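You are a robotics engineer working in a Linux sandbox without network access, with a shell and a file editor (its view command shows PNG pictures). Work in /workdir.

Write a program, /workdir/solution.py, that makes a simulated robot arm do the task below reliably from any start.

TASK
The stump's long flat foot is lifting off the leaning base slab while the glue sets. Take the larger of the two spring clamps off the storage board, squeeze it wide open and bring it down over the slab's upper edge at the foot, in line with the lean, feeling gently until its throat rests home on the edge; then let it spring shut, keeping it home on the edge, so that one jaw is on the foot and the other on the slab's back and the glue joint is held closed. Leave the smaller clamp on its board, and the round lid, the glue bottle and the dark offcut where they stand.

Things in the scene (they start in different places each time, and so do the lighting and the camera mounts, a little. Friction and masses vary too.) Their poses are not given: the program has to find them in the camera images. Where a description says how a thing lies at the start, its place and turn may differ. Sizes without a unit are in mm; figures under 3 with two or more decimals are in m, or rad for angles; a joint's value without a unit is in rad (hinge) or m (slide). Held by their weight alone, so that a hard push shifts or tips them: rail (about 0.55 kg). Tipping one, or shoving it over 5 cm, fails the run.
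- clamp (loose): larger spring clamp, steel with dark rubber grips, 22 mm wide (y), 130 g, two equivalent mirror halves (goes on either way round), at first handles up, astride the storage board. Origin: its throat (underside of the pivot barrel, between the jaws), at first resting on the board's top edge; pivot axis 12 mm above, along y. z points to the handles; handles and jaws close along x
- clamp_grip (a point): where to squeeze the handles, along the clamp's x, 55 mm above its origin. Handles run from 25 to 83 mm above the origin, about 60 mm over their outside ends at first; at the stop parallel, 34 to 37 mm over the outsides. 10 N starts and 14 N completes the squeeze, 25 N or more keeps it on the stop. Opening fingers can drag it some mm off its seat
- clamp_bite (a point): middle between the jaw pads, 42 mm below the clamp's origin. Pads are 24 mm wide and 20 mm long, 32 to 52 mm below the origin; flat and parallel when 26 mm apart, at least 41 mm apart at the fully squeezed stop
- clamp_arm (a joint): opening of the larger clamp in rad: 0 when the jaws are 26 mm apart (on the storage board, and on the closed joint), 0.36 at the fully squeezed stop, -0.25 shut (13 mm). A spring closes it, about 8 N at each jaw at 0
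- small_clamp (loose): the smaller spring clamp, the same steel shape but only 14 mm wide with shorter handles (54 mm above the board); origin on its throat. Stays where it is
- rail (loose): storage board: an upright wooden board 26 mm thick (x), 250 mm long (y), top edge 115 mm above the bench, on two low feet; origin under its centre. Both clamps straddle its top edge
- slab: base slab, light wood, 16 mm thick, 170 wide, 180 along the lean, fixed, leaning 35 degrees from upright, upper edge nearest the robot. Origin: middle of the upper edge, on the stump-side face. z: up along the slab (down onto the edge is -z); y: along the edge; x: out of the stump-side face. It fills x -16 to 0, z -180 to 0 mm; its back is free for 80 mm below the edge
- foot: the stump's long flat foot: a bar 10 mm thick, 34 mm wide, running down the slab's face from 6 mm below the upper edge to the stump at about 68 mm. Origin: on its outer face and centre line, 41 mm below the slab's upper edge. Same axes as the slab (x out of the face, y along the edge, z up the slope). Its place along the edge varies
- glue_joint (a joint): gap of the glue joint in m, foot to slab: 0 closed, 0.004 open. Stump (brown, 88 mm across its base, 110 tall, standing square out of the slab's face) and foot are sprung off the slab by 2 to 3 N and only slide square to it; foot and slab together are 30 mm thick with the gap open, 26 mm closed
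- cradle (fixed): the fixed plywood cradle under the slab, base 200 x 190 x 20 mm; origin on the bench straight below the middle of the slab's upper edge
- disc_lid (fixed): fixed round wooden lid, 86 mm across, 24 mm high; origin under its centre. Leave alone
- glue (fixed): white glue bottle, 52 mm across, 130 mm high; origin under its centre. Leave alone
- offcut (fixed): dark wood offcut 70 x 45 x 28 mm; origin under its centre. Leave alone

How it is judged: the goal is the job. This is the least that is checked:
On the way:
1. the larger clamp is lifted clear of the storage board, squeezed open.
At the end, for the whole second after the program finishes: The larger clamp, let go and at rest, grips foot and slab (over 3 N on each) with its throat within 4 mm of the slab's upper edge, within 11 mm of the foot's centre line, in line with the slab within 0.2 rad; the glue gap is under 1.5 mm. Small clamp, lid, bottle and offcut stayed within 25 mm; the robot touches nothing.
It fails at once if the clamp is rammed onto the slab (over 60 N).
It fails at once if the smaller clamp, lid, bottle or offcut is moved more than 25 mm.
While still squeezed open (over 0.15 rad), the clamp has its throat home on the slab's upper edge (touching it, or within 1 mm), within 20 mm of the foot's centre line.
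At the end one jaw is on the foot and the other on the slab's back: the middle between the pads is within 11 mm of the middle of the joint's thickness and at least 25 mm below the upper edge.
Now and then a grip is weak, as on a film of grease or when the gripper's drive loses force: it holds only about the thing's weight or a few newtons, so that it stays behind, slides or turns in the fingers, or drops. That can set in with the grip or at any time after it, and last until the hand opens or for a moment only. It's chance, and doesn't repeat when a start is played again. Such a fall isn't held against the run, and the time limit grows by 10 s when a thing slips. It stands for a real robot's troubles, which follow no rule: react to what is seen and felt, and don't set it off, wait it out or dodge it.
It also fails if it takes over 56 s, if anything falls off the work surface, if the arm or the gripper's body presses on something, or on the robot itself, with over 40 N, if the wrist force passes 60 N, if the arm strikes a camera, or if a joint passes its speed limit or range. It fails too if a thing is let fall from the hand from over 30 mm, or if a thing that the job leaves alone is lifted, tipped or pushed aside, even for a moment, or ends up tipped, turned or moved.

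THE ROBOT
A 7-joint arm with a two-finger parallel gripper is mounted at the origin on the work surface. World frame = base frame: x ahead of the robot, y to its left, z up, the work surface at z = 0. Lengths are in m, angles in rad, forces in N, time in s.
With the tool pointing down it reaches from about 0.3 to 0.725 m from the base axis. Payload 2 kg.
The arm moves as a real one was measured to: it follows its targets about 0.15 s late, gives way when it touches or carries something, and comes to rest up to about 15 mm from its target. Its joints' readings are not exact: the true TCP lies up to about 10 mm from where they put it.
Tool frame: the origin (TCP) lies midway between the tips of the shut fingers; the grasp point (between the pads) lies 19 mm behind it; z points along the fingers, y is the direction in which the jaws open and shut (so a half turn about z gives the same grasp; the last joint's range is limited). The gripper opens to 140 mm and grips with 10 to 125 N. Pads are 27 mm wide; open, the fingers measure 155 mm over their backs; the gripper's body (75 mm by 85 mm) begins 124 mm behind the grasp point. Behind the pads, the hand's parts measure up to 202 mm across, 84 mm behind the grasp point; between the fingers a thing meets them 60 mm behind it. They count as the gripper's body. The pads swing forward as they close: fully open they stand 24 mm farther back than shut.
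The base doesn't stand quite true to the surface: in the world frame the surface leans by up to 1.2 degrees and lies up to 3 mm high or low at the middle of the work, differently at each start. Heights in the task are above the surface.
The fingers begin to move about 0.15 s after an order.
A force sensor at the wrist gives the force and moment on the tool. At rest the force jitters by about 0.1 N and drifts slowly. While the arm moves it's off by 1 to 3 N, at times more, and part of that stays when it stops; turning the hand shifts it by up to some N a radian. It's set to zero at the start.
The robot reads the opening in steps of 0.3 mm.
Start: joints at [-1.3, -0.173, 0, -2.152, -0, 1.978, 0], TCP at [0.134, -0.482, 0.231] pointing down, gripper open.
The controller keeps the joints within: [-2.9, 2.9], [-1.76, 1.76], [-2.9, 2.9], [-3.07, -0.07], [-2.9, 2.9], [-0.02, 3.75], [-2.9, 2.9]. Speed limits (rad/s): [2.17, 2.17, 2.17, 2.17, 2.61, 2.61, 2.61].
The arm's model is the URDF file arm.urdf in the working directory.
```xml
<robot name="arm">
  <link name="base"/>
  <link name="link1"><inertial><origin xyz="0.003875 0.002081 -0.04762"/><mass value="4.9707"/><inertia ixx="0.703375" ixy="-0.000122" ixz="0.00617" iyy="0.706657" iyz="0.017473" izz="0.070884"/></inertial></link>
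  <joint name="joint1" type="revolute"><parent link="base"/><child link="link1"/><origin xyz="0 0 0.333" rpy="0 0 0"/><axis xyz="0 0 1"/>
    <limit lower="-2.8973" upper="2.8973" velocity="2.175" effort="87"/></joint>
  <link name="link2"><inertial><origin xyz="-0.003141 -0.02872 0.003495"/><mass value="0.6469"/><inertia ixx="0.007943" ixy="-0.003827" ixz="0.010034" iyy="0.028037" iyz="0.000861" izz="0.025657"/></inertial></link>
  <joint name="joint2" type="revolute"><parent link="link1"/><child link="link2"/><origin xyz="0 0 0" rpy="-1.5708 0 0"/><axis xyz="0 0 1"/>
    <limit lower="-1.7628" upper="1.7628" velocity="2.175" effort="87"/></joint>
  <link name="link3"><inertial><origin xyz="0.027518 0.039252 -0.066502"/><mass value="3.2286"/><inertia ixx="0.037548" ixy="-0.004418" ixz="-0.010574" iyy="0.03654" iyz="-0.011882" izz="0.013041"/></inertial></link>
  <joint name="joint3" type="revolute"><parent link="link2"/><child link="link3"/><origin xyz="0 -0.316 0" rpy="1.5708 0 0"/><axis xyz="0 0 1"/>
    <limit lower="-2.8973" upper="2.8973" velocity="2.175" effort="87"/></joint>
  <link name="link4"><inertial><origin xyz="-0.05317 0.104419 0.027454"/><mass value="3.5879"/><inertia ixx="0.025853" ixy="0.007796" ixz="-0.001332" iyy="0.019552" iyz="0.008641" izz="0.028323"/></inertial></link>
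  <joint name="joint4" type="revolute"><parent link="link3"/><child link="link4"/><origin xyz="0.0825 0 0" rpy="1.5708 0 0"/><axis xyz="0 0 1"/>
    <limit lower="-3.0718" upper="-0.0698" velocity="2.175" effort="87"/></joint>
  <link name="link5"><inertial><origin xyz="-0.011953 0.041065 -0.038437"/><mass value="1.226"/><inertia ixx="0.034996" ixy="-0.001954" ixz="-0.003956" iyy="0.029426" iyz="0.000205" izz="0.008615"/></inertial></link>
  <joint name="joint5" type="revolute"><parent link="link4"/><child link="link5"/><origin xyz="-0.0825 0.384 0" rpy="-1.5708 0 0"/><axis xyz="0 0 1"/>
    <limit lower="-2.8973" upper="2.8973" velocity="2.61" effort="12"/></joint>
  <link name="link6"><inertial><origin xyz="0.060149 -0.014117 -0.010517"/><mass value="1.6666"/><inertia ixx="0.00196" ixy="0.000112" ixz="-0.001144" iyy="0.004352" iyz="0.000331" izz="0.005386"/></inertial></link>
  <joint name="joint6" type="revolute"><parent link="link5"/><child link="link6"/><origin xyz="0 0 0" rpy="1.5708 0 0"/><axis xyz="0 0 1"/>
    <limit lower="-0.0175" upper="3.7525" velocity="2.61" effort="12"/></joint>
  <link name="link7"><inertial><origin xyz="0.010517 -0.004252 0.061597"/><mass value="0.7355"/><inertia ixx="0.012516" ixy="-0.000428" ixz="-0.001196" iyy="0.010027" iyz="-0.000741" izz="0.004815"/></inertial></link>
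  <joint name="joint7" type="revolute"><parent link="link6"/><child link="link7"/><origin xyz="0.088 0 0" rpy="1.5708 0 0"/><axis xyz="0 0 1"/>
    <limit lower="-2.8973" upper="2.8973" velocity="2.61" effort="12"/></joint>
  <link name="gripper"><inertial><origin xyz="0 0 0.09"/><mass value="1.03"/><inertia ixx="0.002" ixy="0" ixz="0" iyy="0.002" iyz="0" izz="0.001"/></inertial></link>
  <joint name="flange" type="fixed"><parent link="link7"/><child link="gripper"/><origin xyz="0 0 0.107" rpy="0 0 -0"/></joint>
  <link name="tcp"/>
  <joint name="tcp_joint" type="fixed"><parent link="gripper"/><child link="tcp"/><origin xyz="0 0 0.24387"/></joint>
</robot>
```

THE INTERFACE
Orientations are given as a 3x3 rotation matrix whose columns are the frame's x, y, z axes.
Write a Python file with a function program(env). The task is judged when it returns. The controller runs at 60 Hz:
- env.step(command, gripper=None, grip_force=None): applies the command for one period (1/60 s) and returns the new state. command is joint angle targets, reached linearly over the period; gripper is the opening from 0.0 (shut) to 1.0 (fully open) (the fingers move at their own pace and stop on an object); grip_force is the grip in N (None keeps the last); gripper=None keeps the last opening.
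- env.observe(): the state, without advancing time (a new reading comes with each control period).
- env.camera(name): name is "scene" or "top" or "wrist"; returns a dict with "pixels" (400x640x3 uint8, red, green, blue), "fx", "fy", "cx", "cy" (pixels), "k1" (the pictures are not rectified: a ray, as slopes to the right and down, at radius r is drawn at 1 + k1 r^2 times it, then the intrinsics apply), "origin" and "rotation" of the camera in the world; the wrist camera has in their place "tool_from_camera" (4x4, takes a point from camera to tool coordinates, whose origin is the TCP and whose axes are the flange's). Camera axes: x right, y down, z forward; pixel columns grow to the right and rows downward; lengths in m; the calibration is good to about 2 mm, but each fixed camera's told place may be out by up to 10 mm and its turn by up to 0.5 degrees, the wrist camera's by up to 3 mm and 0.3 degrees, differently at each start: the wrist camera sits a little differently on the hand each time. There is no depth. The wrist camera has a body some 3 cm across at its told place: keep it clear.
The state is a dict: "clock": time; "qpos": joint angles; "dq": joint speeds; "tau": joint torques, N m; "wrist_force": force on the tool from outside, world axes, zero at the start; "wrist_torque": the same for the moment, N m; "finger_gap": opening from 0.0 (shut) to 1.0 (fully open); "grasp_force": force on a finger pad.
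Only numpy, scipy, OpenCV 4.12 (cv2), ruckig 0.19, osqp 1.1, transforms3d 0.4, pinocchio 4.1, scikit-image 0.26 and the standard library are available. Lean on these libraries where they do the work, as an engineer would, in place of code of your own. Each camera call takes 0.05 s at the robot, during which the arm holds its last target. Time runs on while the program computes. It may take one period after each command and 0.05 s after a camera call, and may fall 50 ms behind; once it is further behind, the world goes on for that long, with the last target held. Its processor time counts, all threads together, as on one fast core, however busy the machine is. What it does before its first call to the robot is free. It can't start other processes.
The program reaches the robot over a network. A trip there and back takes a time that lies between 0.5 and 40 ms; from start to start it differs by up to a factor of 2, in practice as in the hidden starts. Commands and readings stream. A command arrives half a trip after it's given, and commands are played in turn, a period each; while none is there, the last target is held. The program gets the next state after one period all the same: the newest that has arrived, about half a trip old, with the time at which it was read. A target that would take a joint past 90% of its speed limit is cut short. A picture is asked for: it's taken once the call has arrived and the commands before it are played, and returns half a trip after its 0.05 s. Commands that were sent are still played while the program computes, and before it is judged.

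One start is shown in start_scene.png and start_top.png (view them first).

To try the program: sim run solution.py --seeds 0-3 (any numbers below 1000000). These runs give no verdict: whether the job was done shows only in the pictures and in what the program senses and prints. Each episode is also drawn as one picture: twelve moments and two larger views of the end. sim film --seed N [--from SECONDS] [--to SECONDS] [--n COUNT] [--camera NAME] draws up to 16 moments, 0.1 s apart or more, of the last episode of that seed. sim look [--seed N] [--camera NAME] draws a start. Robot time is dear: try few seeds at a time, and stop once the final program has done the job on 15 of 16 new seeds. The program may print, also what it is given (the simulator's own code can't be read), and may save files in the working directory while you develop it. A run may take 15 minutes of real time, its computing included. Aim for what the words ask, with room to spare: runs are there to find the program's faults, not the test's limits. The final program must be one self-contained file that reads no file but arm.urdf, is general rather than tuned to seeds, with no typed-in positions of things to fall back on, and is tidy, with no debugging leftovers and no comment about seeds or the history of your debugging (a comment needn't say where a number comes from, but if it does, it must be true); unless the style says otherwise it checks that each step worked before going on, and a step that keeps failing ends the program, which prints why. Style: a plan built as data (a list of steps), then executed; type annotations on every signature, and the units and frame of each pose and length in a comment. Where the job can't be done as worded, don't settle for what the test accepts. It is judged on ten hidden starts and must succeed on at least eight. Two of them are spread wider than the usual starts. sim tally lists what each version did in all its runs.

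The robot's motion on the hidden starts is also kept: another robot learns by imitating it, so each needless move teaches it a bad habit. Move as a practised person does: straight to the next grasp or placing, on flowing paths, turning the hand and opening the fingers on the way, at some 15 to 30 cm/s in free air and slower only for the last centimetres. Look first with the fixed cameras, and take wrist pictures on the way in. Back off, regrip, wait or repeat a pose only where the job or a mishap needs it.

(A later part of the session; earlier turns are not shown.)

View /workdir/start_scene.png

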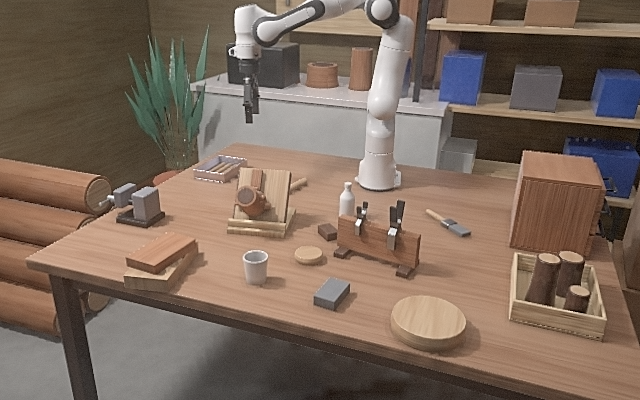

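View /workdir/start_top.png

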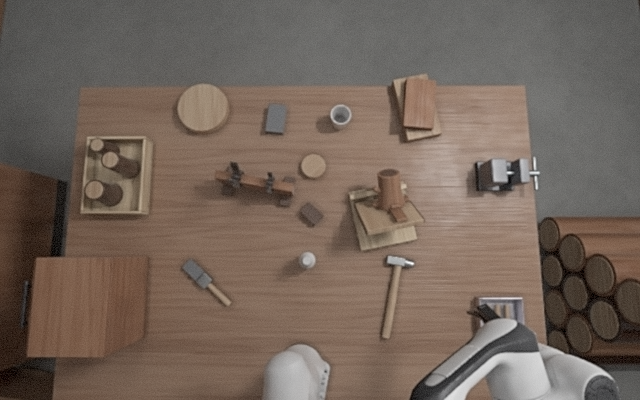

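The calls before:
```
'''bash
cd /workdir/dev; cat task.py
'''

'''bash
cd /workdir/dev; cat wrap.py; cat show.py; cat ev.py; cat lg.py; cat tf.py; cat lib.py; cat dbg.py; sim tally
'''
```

```text
from arm import *
#--8<--


# ---------------------------------------------------------------- what is known, and looking

UP = np.array([0.0, 0.0, 1.0])
WAYS_ROUND = np.eye(4), pose(turn=(0, 0, np.pi))  # in the clamp's frame: both look and work the same
TOOL_DOWN_HANDLES = np.array([[0, -1, 0, 0], [-1, 0, 0, 0], [0, 0, -1, 0], [0, 0, 0, 1.0]])  # tool in clamp frame
GRIP_POINT = np.array([0, 0, 55 * MM])  # m, clamp frame
JOINT_MIDDLE = -2 * MM      # m, slab frame x: between the open and the closed joint's middle
OPEN_GAP = 98 * MM          # m, finger opening that clears the handles
SQUEEZED_GAPS = 27 * MM, 38 * MM  # m, finger openings on handles at their stop
HOVER = 60 * MM             # m, throat above the slab's edge with the jaws just clear of it
CRUISE = 0.335              # m, tool height above the bench at which the clamp clears everything
GOOD_SUPPORT = 0.5
WRIST_SPREAD = np.array([0.01, 0.01, 0.01, 0.03, 0.012, 0.012])  # m and rad, a standing thing about a sweep's result
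CLAMP_SPREAD = np.array([0.004, 0.004, 0.004, 0.04, 0.04, 0.04])  # m and rad, likewise for the clamp
# Spheres (x, y, z, radius; m, tool frame) around the open fingers, the hand's body, the wrist and the camera.
HAND = np.array([(x, side * y, z, radius) for side in (-1, 1) for x, y, z, radius in (
    *((x, 54, z, 7) for x in (-7, 7) for z in (-16, -30, -45, -60)),
    (0, 64, -80, 20), (0, 66, -105, 22), (0, 45, -130, 28), (0, 10, -175, 42), (0, 10, -220, 42))]
    + [(0, 0, z, 55) for z in (-270, -320, -370)] + [(-71, -11, -224, 25)]) * MM


class Setback(Exception):
    """A step did not work; plan names the list of steps to go on with."""

    def __init__(self, reason: str, plan: str) -> None:
        super().__init__(reason)
        self.plan = plan


class Task:
    """The arm and all that is known about the things."""

    def __init__(self, env: Any) -> None:
        self.env, self.arm = env, Arm(env)
        self.fixed_views: list[View] = []  # top and scene, from the start
        self.mount = np.eye(4)     # m: the wrist camera in the tool frame
        self.board = np.zeros(8)   # values of board_scene
        self.slab = np.zeros(7)    # values of slab_scene
        self.board_seen = self.slab_seen = False  # by the wrist camera
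        self.clamp = np.eye(4)     # m, world: where the larger clamp last rested
        self.clamp_opening = 0.0   # rad, as it rested there
        self.lost_at = np.eye(4)   # m, world: where the clamp was when the fingers last had it
        self.grasp = np.eye(4)     # m: the tool in the clamp's frame, as planned
        self.in_hand = np.eye(4)   # m: the clamp in the tool frame, as measured
        self.way_round = np.eye(4)  # how the clamp goes onto the slab

    def home(self) -> Array:
        """The clamp's world pose (m) when it is home on the slab's edge."""
        return slab_scene(self.slab)[1][1] @ SLAB_ON_CRADLE @ pose((JOINT_MIDDLE, 0, 0)) @ self.way_round

    def tool_over_home(self, height: float) -> Array:
        """The tool's world pose (m) that holds the throat a height (m, along the lean) above its home."""
        return self.home() @ pose((0, 0, height)) @ inv(self.in_hand)

    def held(self) -> Array:
        """The held clamp's world pose (m)."""
        return self.arm.tool @ self.in_hand

    def bench_height(self) -> float:
        """The bench's world z (m) between the board and the slab."""
        return (self.board[2] + self.slab[2]) / 2

    def squeezing(self) -> bool:
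        return SQUEEZED_GAPS[0] < self.arm.gap < SQUEEZED_GAPS[1]

    def wrist_view(self) -> View:
        picture, tool = self.arm.wrist_picture()
        return View(picture, tool @ self.mount, fingers(KNUCKLE, tool, self.arm.gap) + fingers(PAD, tool, self.arm.gap))


def across(view: View, span: float, step: float = 3 * MM) -> Grid:
    """Shifts up to a span (m) square to a camera's axis."""
    return Grid(view.camera[:3, :2].T * step, (2 * round(span / step) + 1,) * 2)


def revise(view: View, build: Callable[[Array], Scene], values: Array, seen: bool) -> Job:
    """A standing thing's values from a wrist view; it is sought widely unless seen before. Gives a Fit."""
    ray = (values[:3] + 0.1 * UP - view.eye) / norm(values[:3] + 0.1 * UP - view.eye)
    depths, turns = ((-0.008, 0, 0.008), (0,)) if seen else (np.linspace(-0.02, 0.02, 5), (-0.04, 0, 0.04))
    starts = [values + np.r_[depth * ray, turn, np.zeros(len(values) - 4)] for depth in depths for turn in turns]
    spread = np.r_[WRIST_SPREAD, np.full(len(values) - 6, 0.002)]
    return (yield from seek(view, build, starts, across(view, 0.009 if seen else 0.042), spread, 3 if seen else 4))


def see_board(task: Task, view: View) -> Job:
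    """Correct the board's and the clamp's place; the fixed cameras' error carries over to the slab."""
    found = yield from revise(view, board_scene, task.board, task.board_seen)
    if found.support < GOOD_SUPPORT:
        return
    error = found.values - task.board
    task.slab[:2] += error[:2] + error[3] * (task.slab[1::-1] - task.board[1::-1]) * (-1, 1)
    task.slab[3] += error[3]
    task.board, task.board_seen = found.values, True
    task.clamp = board_scene(task.board)[1][1]


def see_clamp(task: Task, view: View) -> Job:
    """Correct the place of the clamp where it rests."""
    found = yield from seek(view, partial(clamp_scene, task.clamp_opening), [clamp_values(task.clamp)],
                            across(view, 0.015), CLAMP_SPREAD)
    if found.support > GOOD_SUPPORT:
        task.clamp = pose(found.values[:3], found.values[3:])


def see_slab(task: Task, view: View) -> Job:
    """Correct the slab's and the foot's place."""
    found = yield from revise(view, slab_scene, task.slab, task.slab_seen)
    if found.support > GOOD_SUPPORT:
        task.slab, task.slab_seen = found.values, True


def see_held_and_slab(task: Task, view: View) -> Job:
    """Measure the clamp in the fingers and the slab in the same picture, so that the camera's errors cancel."""
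    tool = view.camera @ inv(task.mount)
    starts = [clamp_values(tool @ task.in_hand @ pose(GRIP_POINT, (turn, 0, 0)) @ pose(-GRIP_POINT))
              for turn in np.linspace(-0.6, 0.6, 7)]
    slides = Grid(tool[:3, [0, 2]].T * [[3 * MM], [5 * MM]], (15, 17))
    held = yield from seek(view, partial(clamp_scene, SQUEEZED), starts, slides, CLAMP_SPREAD, 2)
    if held.support > GOOD_SUPPORT:
        task.in_hand = inv(tool) @ pose(held.values[:3], held.values[3:])
    view.blockers.append((clamp_body(SQUEEZED), tool @ task.in_hand))
    yield from see_slab(task, view)


def blackest(view: View, fits: Sequence[tuple[Fit, float]]) -> tuple[Array, float] | None:
    """Of fits of the clamp with their openings (rad), the best credible one's world pose (m) and opening."""
    rated = [(found.support + 0.3 * view.blackness(clamp_scene(opening, found.values), across(view, 0))[0, 0],
              pose(found.values[:3], found.values[3:]), opening) for found, opening in fits]
    best = max(rated, key=lambda entry: entry[0])
    return best[1:] if best[0] > 0.75 else None


def seek_perched(view: View, perch: Array, opening: float) -> tuple[Array, float] | None:
    """The clamp's world pose (m) and opening (rad), if it still sits on or a little above a perch (world pose)."""
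    starts = [clamp_values(perch @ pose((0, 0, rise), (tilt, 0, 0)))
              for rise in (0, 0.015, 0.03, 0.045) for tilt in np.linspace(-0.6, 0.6, 7)]
    found = finish(seek(view, partial(clamp_scene, opening), starts, across(view, 0.03), CLAMP_SPREAD * 1.5, 5))
    return blackest(view, [(found, opening)])


def seek_fallen(view: View, spot: Array) -> tuple[Array, float] | None:
    """The clamp's world pose (m) and opening (rad), if it lies or stands on the bench around a spot (m, world)."""
    on_side, on_edge, upright = (pose((0, 0, 12 * MM), (np.pi / 2, 0, 0)), pose((0, 0, 26 * MM), (0, 1.405, 0)),
                                 pose((0, 0, 54 * MM)))
    fits = []
    for rest, turns in ((on_side, 32), (on_edge, 32), (upright, 16)):
        starts = [clamp_values(pose(spot, (0, 0, turn * np.pi / 16)) @ rest) for turn in range(turns)]
        fits.append((finish(seek(view, partial(clamp_scene, SHUT), starts, Grid(LEVEL * 5 * MM, (81, 81)),
                                 CLAMP_SPREAD * 2, 4)), SHUT))
    return blackest(view, fits)


# ---------------------------------------------------------------- moving

Look = tuple[float, Callable[[Task, View], Job]]  # the length left (m) at which to take a wrist picture, and its use


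def glide(task: Task, route: Route, goal: Callable[[], Array] | None = None, looks: Sequence[Look] = (),
          watch: Callable[[Task], None] | None = None, touch: float = 0.0) -> None:
    """Follow a route, bending it smoothly onto a goal (world pose) that pictures taken on the way correct.
    A contact within the last touch (m) of the way ends it."""
    arm, looks = task.arm, list(looks)
    halfway = aimed = route.goal
    moment, catch_up = 0.0, 0.0
    while moment < route.times[-1] or arm.job:
        left = route.at(moment)[2]
        looking = bool(looks) and not arm.job and left <= looks[0][0]
        lead = 0.03 if looking else 0.0  # s: half the pause for a picture is made up before it and half after
        duration, catch_up = PERIOD + lead + catch_up, lead
        moment += duration
        halfway = blend(halfway, goal() if goal else route.goal, 0.17)
        aimed = blend(aimed, halfway, 0.17)
        tool, arm.posture, _ = route.at(moment)
        arm.tick(aimed @ inv(route.goal) @ tool, duration)
        if watch:
            watch(task)
        if left < touch and arm.push(UP) > 4:
            arm.target = arm.tool
            return
        if norm(arm.force) > 25:
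            arm.target = arm.tool
            raise Setback("the hand ran into something", "realign" if task.squeezing() else "retrieve")
        if looking:
            arm.job = looks.pop(0)[1](task, task.wrist_view())


def halt(task: Task) -> None:
    """Come to rest at the present target."""
    task.arm.job = None
    for _ in range(15):
        task.arm.tick(task.arm.target)


def gentle_stop(speed: float) -> list[tuple[float, float]]:
    """A pace (m left, m/s) that comes to rest softly from a speed (m/s)."""
    return [(0, 0), (0.001, 0.03), (0.03, min(speed, 0.09)), (0.1, min(speed, 0.16)), (0.2, speed)]


def reach_route(task: Task, goal: Array) -> Route:
    """The way to a grasp (world pose, m), coming in along the fingers."""
    start, end = task.arm.target[:3, 3], goal[:3, 3]
    room = min(1.0, norm(end - start) / 0.25)
    guides = [end - room * length * goal[:3, 2] for length in (0.16, 0.11, 0.06)]
    if norm((end - start)[:2]) > 0.25:
        guides.insert(0, np.r_[(0.75 * start + 0.25 * end)[:2], CRUISE - 0.02])
    return Route(task.arm, guides, goal, (0, 0.1), gentle_stop(0.28))


def clearance(task: Task, obstacles: Scene, tools: Sequence[Array]) -> float:
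    """The least distance (m) of the open hand, at tool poses (world), from obstacles and the bench."""
    points = np.vstack([apply(tool, HAND[:, :3]) for tool in tools])
    distances = [body.distance(apply(inv(frame), points)) for body, frame in obstacles]
    return float((np.min([*distances, points[:, 2] - task.bench_height() + 0.01], axis=0)
                  - np.tile(HAND[:, 3], len(tools))).min())


def obstacles_of(task: Task) -> Scene:
    """The tall things on the bench."""
    board, _, small_clamp = board_scene(task.board)
    return [board, small_clamp, *slab_scene(task.slab), (BOTTLE, find_bottle(task.fixed_views))]


def grasp_options(task: Task) -> list[tuple[Array, Array]]:
    """Grasps (tool in clamp frame, m) with the way round onto the slab, easiest on the arm first.
    The hand comes down along the handles if it can, and otherwise leans about the closing axis."""
    kinematics, options = task.arm.kinematics, []
    upright = task.clamp[2, 2] > 0.6
    for lean in (0,) if upright else np.radians([-90, -75, -60, -45, 45, 60, 75, 90]):
        for way in WAYS_ROUND:
            grasp = pose(GRIP_POINT, (lean, 0, 0)) @ way @ TOOL_DOWN_HANDLES @ pose((0, 0, 19 * MM))
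            tool = task.clamp @ grasp
            if tool[2, 2] > -0.6:
                continue
            lowest = tool[2, 3] - 13.5 * MM * abs(tool[2, 0]) - 30 * MM * abs(tool[2, 1])
            floor = apply(task.clamp, clamp_body(task.clamp_opening).points)[:, 2].min()
            grasp = grasp @ pose((0, 0, min(lowest - floor - 3 * MM, 0) / -tool[2, 2]))
            taking, taking_strain = kinematics.posture(task.clamp @ grasp)
            for way_round in WAYS_ROUND:
                placing, placing_strain = kinematics.posture(task.home() @ task.way_round @ way_round @ grasp)
                travel = norm(taking - task.arm.reference) ** 2 + norm(placing - taking) ** 2
                options.append((taking_strain + placing_strain + 0.3 * travel + abs(lean), grasp, way_round))
    return [option[1:] for option in sorted(options, key=lambda option: option[0])]


def perch_of(task: Task, clamp: Array, height: float) -> tuple[Array, float] | None:
    """The seat (world pose, m) that a clamp pose is less than a height (m) above, and the opening (rad) there."""
    for seat_pose, opening in ((task.home(), 0.0), (task.clamp, task.clamp_opening)):
        offset = (inv(seat_pose) @ clamp)[:3, 3]
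        if norm(offset[:2]) < 0.035 and -0.05 < offset[2] < height:
            return seat_pose, opening
    return None


def check_grip(task: Task) -> None:
    """Stop and choose a remedy when the fingers no longer have the handles on their stop."""
    if task.squeezing():
        return
    task.lost_at = task.held()
    halt(task)
    if task.squeezing():
        raise Setback("the grip gave way for a moment", "deliver")
    if task.arm.gap > SQUEEZED_GAPS[1] and not perch_of(task, task.held(), 0.045):
        raise Setback("the grip is too weak to keep the clamp open", "set down")
    raise Setback("the clamp slipped", "retrieve")


def press(task: Task, advance: float = 0.0) -> None:
    """One period of keeping the throat on the edge with about 10 N, moving ahead by an advance (m) besides."""
    arm, out = task.arm, task.home()[:3, 2]
    advance += PERIOD * np.clip(0.003 * (10 - arm.push(out)), -0.02, 0.02)
    arm.tick(pose(-advance * out) @ arm.target, yielding=True)


def misplacement(task: Task, clamp: Array, height: float) -> str:
    """What is wrong with a clamp's world pose (m) on the slab, allowing a height (m) for the measurement."""
    offset = inv(task.home()) @ clamp
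    lean = np.arccos(min(offset[2, 2], 1.0))
    if abs(offset[1, 3]) < 8 * MM and offset[2, 3] < height and lean < 0.13:
        return ""
    return (f"the throat is {offset[2, 3] / MM:.0f} mm above the edge, {offset[1, 3] / MM:.0f} mm beside the foot's"
            f" line, and the clamp leans {lean:.2f} rad")


# ---------------------------------------------------------------- the steps

def survey(task: Task) -> None:
    """Find the board and the slab with the fixed cameras, and calibrate the wrist camera on the finger pads."""
    task.fixed_views = []
    for name in ("top", "scene"):
        picture = task.env.camera(name)
        camera = pose(picture["origin"])
        camera[:3, :3] = picture["rotation"]
        task.fixed_views.append(View(picture, camera, []))
        finish(task.fixed_views[-1].prepare(2))
    picture, gap = task.env.camera("wrist"), task.arm.gap
    view = View(picture, np.array(picture["tool_from_camera"]), fingers(KNUCKLE, np.eye(4), gap))
    pads = finish(fit(view, lambda shift: fingers(PAD, pose(shift), gap), np.zeros(3), np.array([2, 2, 0.3]) * MM,
                      (3, 2, 1.5, 1)))
    task.mount = pose(-pads.values) @ view.camera

    board, slab = find_board(task.fixed_views), find_slab(task.fixed_views)
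    if min(board.support, slab.support) < GOOD_SUPPORT:
        raise Setback(f"no clear sight of the {'board' if board.support < slab.support else 'slab'}", "job")
    task.board, task.slab = board.values, slab.values
    task.clamp = board_scene(task.board)[1][1]
    task.grasp, task.way_round = grasp_options(task)[0]


def reach(task: Task) -> None:
    """Bring the open fingers down around the handles of the clamp on the board."""
    task.arm.opening = OPEN_GAP
    glide(task, reach_route(task, task.clamp @ task.grasp), lambda: task.clamp @ task.grasp,
          [(0.17, see_board), (0.06, see_board)])
    task.lost_at = task.clamp
    if not task.board_seen:
        raise Setback("the wrist camera does not find the board", "retrieve")


def squeeze(task: Task) -> None:
    """Close on the handles, rising with the pads' forward swing, until they are on their stop."""
    arm, start = task.arm, task.arm.target
    arm.opening = 0.0
    gaps = deque([arm.gap], 5)
    for _ in range(70):
        closed = np.interp(arm.gap, (0.05, 0.085), (1, 0))
        arm.tick(start @ pose((0, 0, -4 * MM * closed)), yielding=arm.gap < 0.075)
        gaps.append(arm.gap)
        if arm.gap < SQUEEZED_GAPS[1] and np.ptp(gaps) < 0.5 * MM:
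            break
    task.lost_at = task.clamp
    if not task.squeezing():
        raise Setback(f"the fingers stopped at {arm.gap / MM:.0f} mm", "retrieve")
    task.in_hand = inv(task.grasp)
    task.in_hand[:3, 3] = (inv(arm.tool) @ task.clamp)[:3, 3] * (1, 0, 1)


def carry(task: Task) -> None:
    """Lift the open clamp clear and bring it in line with the lean, jaws just above the slab's edge."""
    arm, goal = task.arm, partial(task.tool_over_home, HOVER)
    if perch_of(task, task.held(), 0.14) and norm(task.held()[:3, 3] - task.home()[:3, 3]) < 0.14:
        return realign(task)
    start, end, out = arm.target[:3, 3], goal()[:3, 3], task.home()[:3, 2]
    rise = max(CRUISE - start[2], 0.0)
    guides = [start + share * rise * UP for share in (0.3, 0.55, 1.0)]
    guides += [end + 0.085 * out + 0.02 * UP, end + 0.05 * out, end + 0.02 * out]
    route = Route(arm, guides, goal(), (max(rise - 0.11, 0), 0.05), [(0, 0.055), (0.04, 0.07), (0.15, 0.28)])
    glide(task, route, goal, [(0.12, see_held_and_slab), (0.045, see_held_and_slab)], check_grip)
    if not task.slab_seen:
        raise Setback("the wrist camera does not find the slab", "realign")


def realign(task: Task) -> None:
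    """Back out along the lean until the jaws are clear, look again and line up."""
    arm, out = task.arm, task.home()[:3, 2]
    height = out @ (task.held() - task.home())[:3, 3]
    clear = pose(max(HOVER + 0.012 - height, 0.002) * out) @ arm.target
    glide(task, Route(arm, [], clear, (0, 0), gentle_stop(0.15)), looks=[(0.002, see_held_and_slab)], watch=check_grip)
    if not task.slab_seen:
        raise Setback("the wrist camera does not find the slab", "realign")
    goal = partial(task.tool_over_home, HOVER)
    glide(task, Route(arm, [], goal(), (0, 0), [(0, 0.03), (0.02, 0.06)]), watch=check_grip)


def seat(task: Task) -> None:
    """Feel down over the edge until the throat rests on it, and confirm that with a picture."""
    arm, out = task.arm, task.home()[:3, 2]
    height = out @ (arm.target @ task.in_hand - task.home())[:3, 3]
    arm.job = see_held_and_slab(task, task.wrist_view())
    while arm.push(out) < 5:
        if height < -0.045:
            raise Setback("the throat does not meet the edge", "realign")
        step = PERIOD * np.interp(height, (0.008, 0.026), (0.02, 0.055))
        height -= step
        arm.tick(blend(pose(-step * out) @ arm.target, task.tool_over_home(height), 0.1), yielding=height < 0.01)
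        check_grip(task)
    press(task)
    arm.job = see_held_and_slab(task, task.wrist_view())
    for tick in range(120):
        press(task)
        check_grip(task)
        if not arm.job and arm.push(task.home()[:3, 2]) > 7:
            break
    if fault := misplacement(task, task.held(), 14 * MM):
        raise Setback(fault, "realign")


def release(task: Task) -> None:
    """Open the fingers slowly, pressing on so that the throat stays home while the spring shuts the jaws."""
    arm = task.arm
    task.clamp, task.clamp_opening = task.held(), 0.0
    task.lost_at = task.clamp
    for _ in range(120):
        arm.opening = min(arm.opening + 0.7 * MM, OPEN_GAP) if arm.opening else arm.gap
        before = arm.gap
        press(task, 0.1 * MM if before > 0.033 else 0.0)
        if arm.gap > 0.052 and arm.state["grasp_force"] < 2.5 or arm.gap > 0.062:
            break
    arm.opening = 85 * MM
    for _ in range(60):
        arm.tick(blend(arm.target, arm.tool, 0.3), yielding=True)
        if arm.gap > 0.07:
            return
    raise Setback("the fingers do not open", "retrieve")


def back_off(task: Task, length: float) -> None:
    """Draw the hand back along the fingers by a length (m)."""
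    glide(task, Route(task.arm, [], task.arm.target @ pose((0, 0, -length)), (0, 0), [(0, 0), (0.02, 0.15)]))


def withdraw(task: Task) -> None:
    """Draw the hand clear and check how the clamp sits."""
    back_off(task, 0.07)
    view = task.wrist_view()
    placed = seek_perched(view, task.clamp, 0.0)
    if not placed:
        raise Setback("the clamp is not on the slab", "retrieve")
    view.blockers.append((CLAMP, placed[0]))
    finish(see_slab(task, view))
    if fault := misplacement(task, placed[0], 9 * MM):
        raise Setback(fault, "retrieve")
    task.clamp = placed[0]


def set_down(task: Task) -> None:
    """Stand a weakly held clamp on the nearest free patch of the bench, to take it afresh."""
    arm, held, top = task.arm, task.held(), task.fixed_views[0]
    ring = np.array([(x, y, 0) for radius in (0.025, 0.055, 0.085) for x, y in circle(radius, *TILES[1][:2])])
    clutter = top.sample([np.max(top.edge_maps, axis=0)] * len(ring), ring, REACH).ravel()
    spots = np.array([TILES[1] + REACH.shift(row, column) for row, column in np.ndindex(REACH.counts[::-1])])
    cost = 2 * clutter + norm(spots[:, :2] - held[:2, 3], axis=1) + (abs(norm(spots, axis=1) - 0.54) > 0.14)
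    obstacles, heading = obstacles_of(task), np.arctan2(held[1, 0], held[0, 0])
    rests = (pose(spot + (task.bench_height() + 54 * MM) * UP, (0, 0, heading)) for spot in spots[np.argsort(cost)])
    rest = next(rest for rest in rests if clearance(task, obstacles, [rest @ inv(task.in_hand)]) > 0.03)

    def still_hanging(task: Task) -> None:
        if task.arm.gap < SQUEEZED_GAPS[0]:
            task.lost_at = task.held()
            raise Setback("the clamp dropped", "retrieve")

    goal = pose(-8 * MM * UP) @ rest @ inv(task.in_hand)
    guides = [np.r_[point[:2, 3], max(height, goal[2, 3] + 0.06)] for point, height in (
        (arm.target, CRUISE), (goal, CRUISE), (goal, CRUISE - 0.08), (goal, 0))]
    glide(task, Route(arm, guides, goal, (0.02, 0.16), gentle_stop(0.22)), watch=still_hanging, touch=0.05)
    task.clamp, task.clamp_opening, task.lost_at = rest, SHUT, rest


def search(task: Task) -> None:
    """Let go, and find the clamp again: where it was perched, or else fallen on the bench."""
    arm, found = task.arm, None
    arm.opening = OPEN_GAP
    for _ in range(60):
        arm.tick(arm.target)
        if arm.gap > OPEN_GAP - 0.01:
            break
    if perch := perch_of(task, task.lost_at, 0.075):
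        height = (inv(perch[0]) @ arm.target)[2, 3]
        back_off(task, np.clip(0.125 - height, 0.005, 0.09))
        halt(task)
        found = seek_perched(task.wrist_view(), *perch)
    outward = task.lost_at[:3, 3] * (1, 1, 0) / norm(task.lost_at[:2, 3])
    for shift in (0.0, 0.15, -0.15):
        if found:
            break
        spot = task.lost_at[:3, 3] * (1, 1, 0) + shift * outward + task.bench_height() * UP
        heading = np.arctan2(arm.target[1, 0], arm.target[0, 0])
        above = outward * np.clip(outward @ spot, 0.38, 0.66) + 0.29 * UP
        vantage = pose(above, (0, 0, heading)) @ pose((0.05, 0, 0), (np.pi, 0, 0))
        lifted = np.r_[arm.target[:2, 3], max(arm.target[2, 3], 0.29)]
        glide(task, Route(arm, [lifted], vantage, (0, 0), gentle_stop(0.25)))
        halt(task)
        found = seek_fallen(task.wrist_view(), spot)
    if not found:
        raise Setback("the clamp is nowhere to be seen", "retrieve")
    task.clamp, task.clamp_opening = found
    task.lost_at = task.clamp


def reach_again(task: Task) -> None:
    """Take the easiest grasp of the found clamp for which the hand has room, there and at the slab."""
    obstacles = obstacles_of(task)
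    for grasp, way_round in grasp_options(task):
        route = reach_route(task, task.clamp @ grasp)
        placing = task.home() @ task.way_round @ way_round @ grasp
        tools = [route.sample(index)[0] for index in range(0, 301, 15)]
        tools += [pose(rise * UP) @ route.goal for rise in (0.04, 0.08, 0.12, 0.16)] + [placing]
        if clearance(task, obstacles, tools) > 0:
            task.grasp, task.way_round = grasp, way_round
            return glide(task, route, lambda: task.clamp @ task.grasp, [(0.08, see_clamp)], touch=0.012)
    raise Setback("there is no room for the hand to take the clamp as it lies", "retrieve")


# ---------------------------------------------------------------- the plan

@dataclass(frozen=True)
class Step:
    name: str
    run: Callable[[Task], None]


FASTEN = [Step("feel the throat home", seat), Step("let the clamp spring shut", release),
          Step("withdraw and check", withdraw)]
DELIVER = [Step("carry the clamp to the slab", carry), *FASTEN]
TAKE = [Step("squeeze the clamp open", squeeze), *DELIVER]
RETRIEVE = [Step("find the clamp again", search), Step("reach for it again", reach_again), *TAKE]
PLANS = {
    "job": [Step("find the board and the slab", survey), Step("reach for the larger clamp", reach), *TAKE],
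    # What is left to do after a setback:
    "deliver": DELIVER,
    "realign": [Step("line the clamp up again", realign), *FASTEN],
    "retrieve": RETRIEVE,
    "set down": [Step("stand the clamp on the bench", set_down), *RETRIEVE],
}
TRIES = 3  # failures of one step that end the program


def program(env: Any) -> None:
    """Execute the plan; a setback replaces the rest of it with the plan for that mishap."""
    task, steps, failures = Task(env), deque(PLANS["job"]), Counter()
    while steps:
        step = steps.popleft()
        try:
            step.run(task)
        except Setback as setback:
            print(f"{task.arm.state['clock']:.1f} s, {step.name}: {setback}")
            halt(task)
            failures[step] += 1
            if failures[step] == TRIES:
                print(f"Giving up: '{step.name}' failed {TRIES} times, at last because {setback}.")
                return
            steps = deque(PLANS[setback.plan])
    print(f"{task.arm.state['clock']:.1f} s: the clamp is on the joint.")
```

```text

#---- dev wrapper
import pickle, os, json
np.set_printoptions(precision=4,suppress=True,linewidth=170)
_L=dict(log=[],pics=[],fits=[],marks=[])
_T=[None]
try: _CFG=json.load(open('/workdir/dev/cfg.json'))
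except Exception: _CFG={}
def DBG(*a): pass
def _now(): return _L['log'][-1][2]['clock'] if _L['log'] else 0
_seek=seek
def seek(view,build,starts,grid,spread,keep=3):
    f=yield from _seek(view,build,starts,grid,spread,keep)
    n=getattr(build,'__name__','clamp%.2f'%getattr(build,'args',[0])[0]);t=_T[0]
    _L['fits'].append((n,view.pixels,view.edges(build(f.values),view.blockers)[1],f.values,f.support))
    if n.startswith('clamp'):
        h=inv(view.camera@inv(t.mount))@pose(f.values[:3],f.values[3:]);d=inv(t.in_hand)@h;d=np.r_[d[:3,3],pin.log3(d[:3,:3])]
    else: d=(f.values-(t.board if n[0]=='b' else t.slab))
    if _CFG.get('v',1): print('   %.2f'%_now(),n,'%.2f'%f.support,f.values[:3],'d',np.round(d*1e3,1))
    return f
class _Env:
    def __init__(s,e): s.e=e;s.t0=None;s.over=False;s.step_name=''
    def observe(s): return s.e.observe()
    def step(s,c,g=None,f=None):
        m=_CFG.get('fault')
        if m and not s.over:
            if s.t0 is None and _L['marks'] and _L['marks'][-1][0]==m['step'] and _now()-_L['marks'][-1][1]>=m['after']: s.t0=_now();print('   FAULT',s.t0)
            if s.t0 is not None:
                if _now()-s.t0>m['for'] or g>.5: s.over=True
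                else: g=m['gap']/140;f=m.get('force',f)
        r=s.e.step(c,g,f)
        if m and m.get('hide') and s.t0 is not None and _now()-s.t0<m['for']+.6: r=dict(r,finger_gap=(32 if _now()-s.t0<.3 else 5)/140)
        _L['log'].append((np.array(c),g,r));return r
    def camera(s,n):
        b=s.e.observe();r=s.e.camera(n);_L['pics'].append((n,r,b,s.e.observe()));return r
def _wrap(st):
    def run(task):
        _T[0]=task;_L['marks'].append((st.run.__name__,_now()))
        st.run(task);a=task.arm;n=st.run.__name__
        if n in('seat','release','squeeze'):
            H=task.home() if n!='squeeze' else task.clamp;d=inv(H)@task.held()
            print('   %.2f'%_now(),n,np.round(np.r_[d[:3,3],pin.log3(d[:3,:3])]*1e3,1),'F',np.round((a.force-a.idle)@H[:3,:3],1),'gap %.1f'%(a.gap*1e3))
        if n=='withdraw':
            d=inv(task.home())@task.clamp;print('   final',np.round(np.r_[d[:3,3],pin.log3(d[:3,:3])]*1e3,1))
    return Step(st.name,run)
_W={}
for _k in PLANS: PLANS[_k]=[_W.setdefault(st,_wrap(st)) for st in PLANS[_k]]
_program=program
def program(env):
    e=_Env(env)
    try: _program(e)
    finally:
        e.camera('scene');t=_T[0];_L['end']=dict(slab=t.slab,way=t.way_round,mount=t.mount)
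        k=len([f for f in os.listdir('/workdir/dev/data') if f.startswith('run')])
        pickle.dump(_L,open(f'/workdir/dev/data/run_{k}.pkl','wb'));print('saved',k)
import pickle,sys,cv2,numpy as np
from dbg import sheet
ims=[]
for k in sys.argv[1:]:
  L=pickle.load(open(f'/workdir/dev/data/run_{k}.pkl','rb'))
  W=480 if len(sys.argv)<4 else 240
  for n,p,px,v,s in L['fits']:
    if len(px)==0: px=np.array([[0,0],[639,399]])
    c=(px.min(0)+px.max(0))/2;r=(px.max(0)-px.min(0)).max()/2+12;f=W/2/r
    A=np.array([[f,0,W/2-f*c[0]],[0,f,W/2-f*c[1]]]);im=cv2.warpAffine(p,A,(W,W),flags=cv2.INTER_CUBIC)[...,::-1].copy()
    for q in px@A[:,:2].T+A[:,2]: cv2.circle(im,tuple((q*4).astype(int)),4 if W>300 else 2,(255,255,0),-1,cv2.LINE_AA,2)
    cv2.putText(im,f'{k} {n} {s:.2f}',(5,18),0,.55,(0,0,255),2);ims.append(im)
sheet(ims,1920//W)
import lib,pickle,sys
from dbg import *
from find import *
ims=[]
def fin(x): 
    sc=slab_scene(x[:7]);sc[1]=(STUMP,sc[1][1]@SLAB_ON_CRADLE@pose((-.004,0,0))@inv(SLAB_ON_CRADLE))
    return sc+[(CLAMP,slab_scene(x[:7])[1][1]@SLAB_ON_CRADLE@pose((-.003,x[7],x[8]),(x[9],0,0)))]
for k in sys.argv[1:]:
    L=pickle.load(open(f'data/run_{k}.pkl','rb'));c=L['pics'][-1][1];v=View(c,lib.campose(c),[]);x=L['end']['slab']
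    f=finish(seek(v,slab_scene,[x+np.eye(7)[3]*t for t in(-.03,0,.03)],Grid(v.camera[:3,:2].T*.003,(31,31)),np.array([.01,.01,.01,.02,.01,.01,.001])))
    sp=np.array([.003,.003,.003,.01,.005,.005,.001,.005,.005,.05])
    g=max((finish(fit(v,fin,np.r_[f.values,dy,dz,0],sp,(2,1.5,1,1))) for dy in(-.006,0,.006) for dz in(0,.005,.01)),key=lambda f:f.support)
    print(k,'beside %.1f mm  above %.1f mm  lean %.3f  support %.2f'%(g.values[7]*1e3,g.values[8]*1e3,g.values[9],g.support))
    p=v.project(fin(g.values)[2][1][:3,3]);im=cv2.resize(v.pixels[int(p[1])-34:int(p[1])+34,int(p[0])-34:int(p[0])+34],(240,240),interpolation=cv2.INTER_CUBIC)[...,::-1].copy()
    cv2.putText(im,k,(5,18),0,.6,(0,0,255),2);w=[a for a in L['pics'] if a[0]=='wrist'][-1][1]['pixels']
    ims+=[im,cv2.resize(w[130:270,240:380],(240,240),interpolation=cv2.INTER_CUBIC)[...,::-1]]
sheet(ims,8)
from lib import *
import sys
L=pickle.load(open(f'/workdir/dev/data/run_{sys.argv[1]}.pkl','rb'))
a,b,st=float(sys.argv[2]),float(sys.argv[3]),int(sys.argv[4])
np.set_printoptions(precision=1)
for c,g,s in L['log'][::st]:
    if a<=s['clock']<=b:
        T=fk(s['qpos']);v=pin.computeFrameJacobian(M,D,s['qpos'],F,pin.LOCAL_WORLD_ALIGNED)@s['dq']
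        print('%.2f'%s['clock'],T[:3,3]*1e3,'v%4.0f'%(1e3*np.linalg.norm(v[:3])),'vt',v[:3]@T[:3,:3]*1e3,'Ft',s['wrist_force']@T[:3,:3],'Mt',s['wrist_torque']@T[:3,:3]*100,'g %.1f %.1f gf %.1f'%(g*140,s['finger_gap']*140,s['grasp_force']))
for n,r,b,a in L['pics']: print(n,b['clock'],a['clock'])
import lib,pickle,sys,glob
from dbg import *
from find import *
import find as F
ims=[]
def mg(views,build,*f):
    if 0:
      for v,p in zip(views,f): ims.append(overlay(v,build(p.values),size=(240,240)))
F.DBG=mg
for k in range(int(sys.argv[1]),int(sys.argv[2])):
    d=pickle.load(open(f'data/start_{k}.pkl','rb'))
    t=time.process_time()
    V=[View(d[n],lib.campose(d[n]),[]) for n in('top','scene')]
    maps=[finish(v.prepare(2)) for v in V];t1=time.process_time()
    a=find_slab(V);b=find_board(V)
    ims.append(overlay(V[0],find_bystanders(V)+slab_scene(a.values)+board_scene(b.values),size=(480,300)))
    print(k,a.values[[0,1,3,6]],round(a.support,2),b.values[[0,1,3,6,7]],round(b.support,2),round(t1-t,3),round(time.process_time()-t,2))
sheet(ims,4)
import numpy as np, pickle, cv2, pinocchio as pin
from scipy.spatial.transform import Rotation as Rot
np.set_printoptions(precision=4,suppress=True,linewidth=160)
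M=pin.buildModelFromUrdf('/workdir/arm.urdf'); D=M.createData(); F=M.getFrameId('tcp')
def fk(q):
    pin.framesForwardKinematics(M,D,np.asarray(q,float)); return D.oMf[F].homogeneous.copy()
def ik(T,q,n=100):
    q=np.array([np.arctan2(T[1,3],T[0,3]),0,0,-2.1,0,2.1,1.4])
    for _ in range(n):
        C=fk(q); e=np.r_[T[:3,3]-C[:3,3],pin.log3(T[:3,:3]@C[:3,:3].T)]
        J=pin.computeFrameJacobian(M,D,q,F,pin.LOCAL_WORLD_ALIGNED)
        Ji=J.T@np.linalg.inv(J@J.T+1e-4*np.eye(6))
        z=np.zeros(7); z[2]=-q[2]*.3
        dq=Ji@e+(np.eye(7)-Ji@J)@z
        q+=dq*min(1,.3/max(1e-9,abs(dq).max()))
    return q
def pose(R=np.eye(3),p=(0,0,0)):
    T=np.eye(4);T[:3,:3]=R;T[:3,3]=p;return T
def rz(a): return Rot.from_euler('z',a).as_matrix()
def ry(a): return Rot.from_euler('y',a).as_matrix()
def rx(a): return Rot.from_euler('x',a).as_matrix()
def campose(c,q=None):
    return pose(c['rotation'],c['origin']) if 'origin' in c else fk(q)@c['tool_from_camera']
def ray(c,T,uv):
    d=np.array([(uv[0]-c['cx'])/c['fx'],(uv[1]-c['cy'])/c['fy']]);u=d.copy()
    for _ in range(10): u=d/(1+c['k1']*u@u)
    r=T[:3,:3]@np.r_[u,1]; return T[:3,3],r/np.linalg.norm(r)
def proj(c,T,P):
    p=(np.atleast_2d(P)-T[:3,3])@T[:3,:3]; u=p[:,:2]/p[:,2:]; u=u*(1+c['k1']*(u**2).sum(1))[:,None]
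    return u*[c['fx'],c['fy']]+[c['cx'],c['cy']]
def tri(rays):
    A=sum(np.eye(3)-np.outer(r,r) for o,r in rays); b=sum((np.eye(3)-np.outer(r,r))@o for o,r in rays)
    return np.linalg.solve(A,b)
from core import *
def overlay(v,scene,f=4,pad=15,size=None):
    ch,px,n=v.edges(scene,v.blockers)
    lo=np.maximum(px.min(0)-pad,0).astype(int);hi=np.minimum(px.max(0)+pad,(640,400)).astype(int)
    if size: f=min(size[0]/(hi-lo)[0],size[1]/(hi-lo)[1])
    im=cv2.resize(v.pixels[lo[1]:hi[1],lo[0]:hi[0]],None,fx=f,fy=f,interpolation=cv2.INTER_CUBIC)[...,::-1].copy()
    for p in px: cv2.circle(im,tuple((((p-lo+.5)*f-.5)*4).astype(int)),5 if f>3 else 3,(255,255,0),-1,cv2.LINE_AA,2)
    if size:
        o=np.zeros((size[1],size[0],3),np.uint8);im=im[:size[1],:size[0]];o[:im.shape[0],:im.shape[1]]=im;im=o
    return im
def sheet(ims,n,name='/workdir/dev/z.png'):
    ims=list(ims)+[ims[0]*0]*(-len(ims)%n)
    cv2.imwrite(name,np.vstack([np.hstack(ims[i:i+n]) for i in range(0,len(ims),n)]))
def score(v,scene,w=1.0):
    ch,px,n=v.edges(scene,v.blockers); o=np.arange(-2,2.01,.5)*w; c=np.minimum(v.contrast(px,n,o),.3)**.5
    return (c@(np.exp(-2*(o/w)**2)-.25)).sum()/2,len(px)
def shapefit(make,g,V,X,spread,keys,rounds=5,steps=(-6,-4,-2,-1,-.5,0,.5,1,2,4,6)):
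    for it in range(rounds):
        build=make(g)
        for i,v in enumerate(V):
            f=finish(fit([v],build,X[i],spread,(3,3,2,1.5,1,1) if it<2 else (2,1,1)));X[i]=f.values
            if it==rounds-1: print(f)
        for k in keys:
            sc=[]
            for s in steps:
                b=make({**g,k:g[k]+s}); r=np.array([score(v,b(x),1.5 if it<2 else 1) for v,x in zip(V,X)]).sum(0); sc.append(r[0]/r[1])
            g[k]+=steps[int(np.argmax(sc))]
        print(g)
    return g,X
version 1, dev/cap.py: 1 runs, on seeds 0; peak wrist force 0 N, highest fall 0 mm, largest shift of a thing to be left alone 0 mm
version 2, dev/cap.py: 15 runs, on seeds 1-15; peak wrist force 0 N, highest fall 0 mm, largest shift of a thing to be left alone 0 mm
version 3, dev/survey.py: 1 runs, on seeds 1; peak wrist force 7 N, highest fall 0 mm, largest shift of a thing to be left alone 0 mm
version 4, dev/survey.py: 1 runs, on seeds 1; peak wrist force 12 N, highest fall 0 mm, largest shift of a thing to be left alone 0 mm
version 5, dev/try.py: 1 runs, on seeds 1; peak wrist force 8 N, highest fall 0 mm, largest shift of a thing to be left alone 0 mm
version 6, dev/try.py: 1 runs, on seeds 1; peak wrist force 13 N, highest fall 0 mm, largest shift of a thing to be left alone 2 mm
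version 7, dev/try.py: 4 runs, on seeds 2-4,6; peak wrist force 20 N, highest fall 0 mm, largest shift of a thing to be left alone 1 mm
version 8, dev/try.py: 3 runs, on seeds 2,5,11; peak wrist force 2 N, highest fall 0 mm, largest shift of a thing to be left alone 0 mm
version 9, dev/try.py: 4 runs, on seeds 0,2,5,11; peak wrist force 18 N, highest fall 0 mm, largest shift of a thing to be left alone 0 mm
version 10, dev/try.py: 1 runs, on seeds 5; peak wrist force 8 N, highest fall 168 mm, largest shift of a thing to be left alone 0 mm
The program as it stands hasn't run.
```

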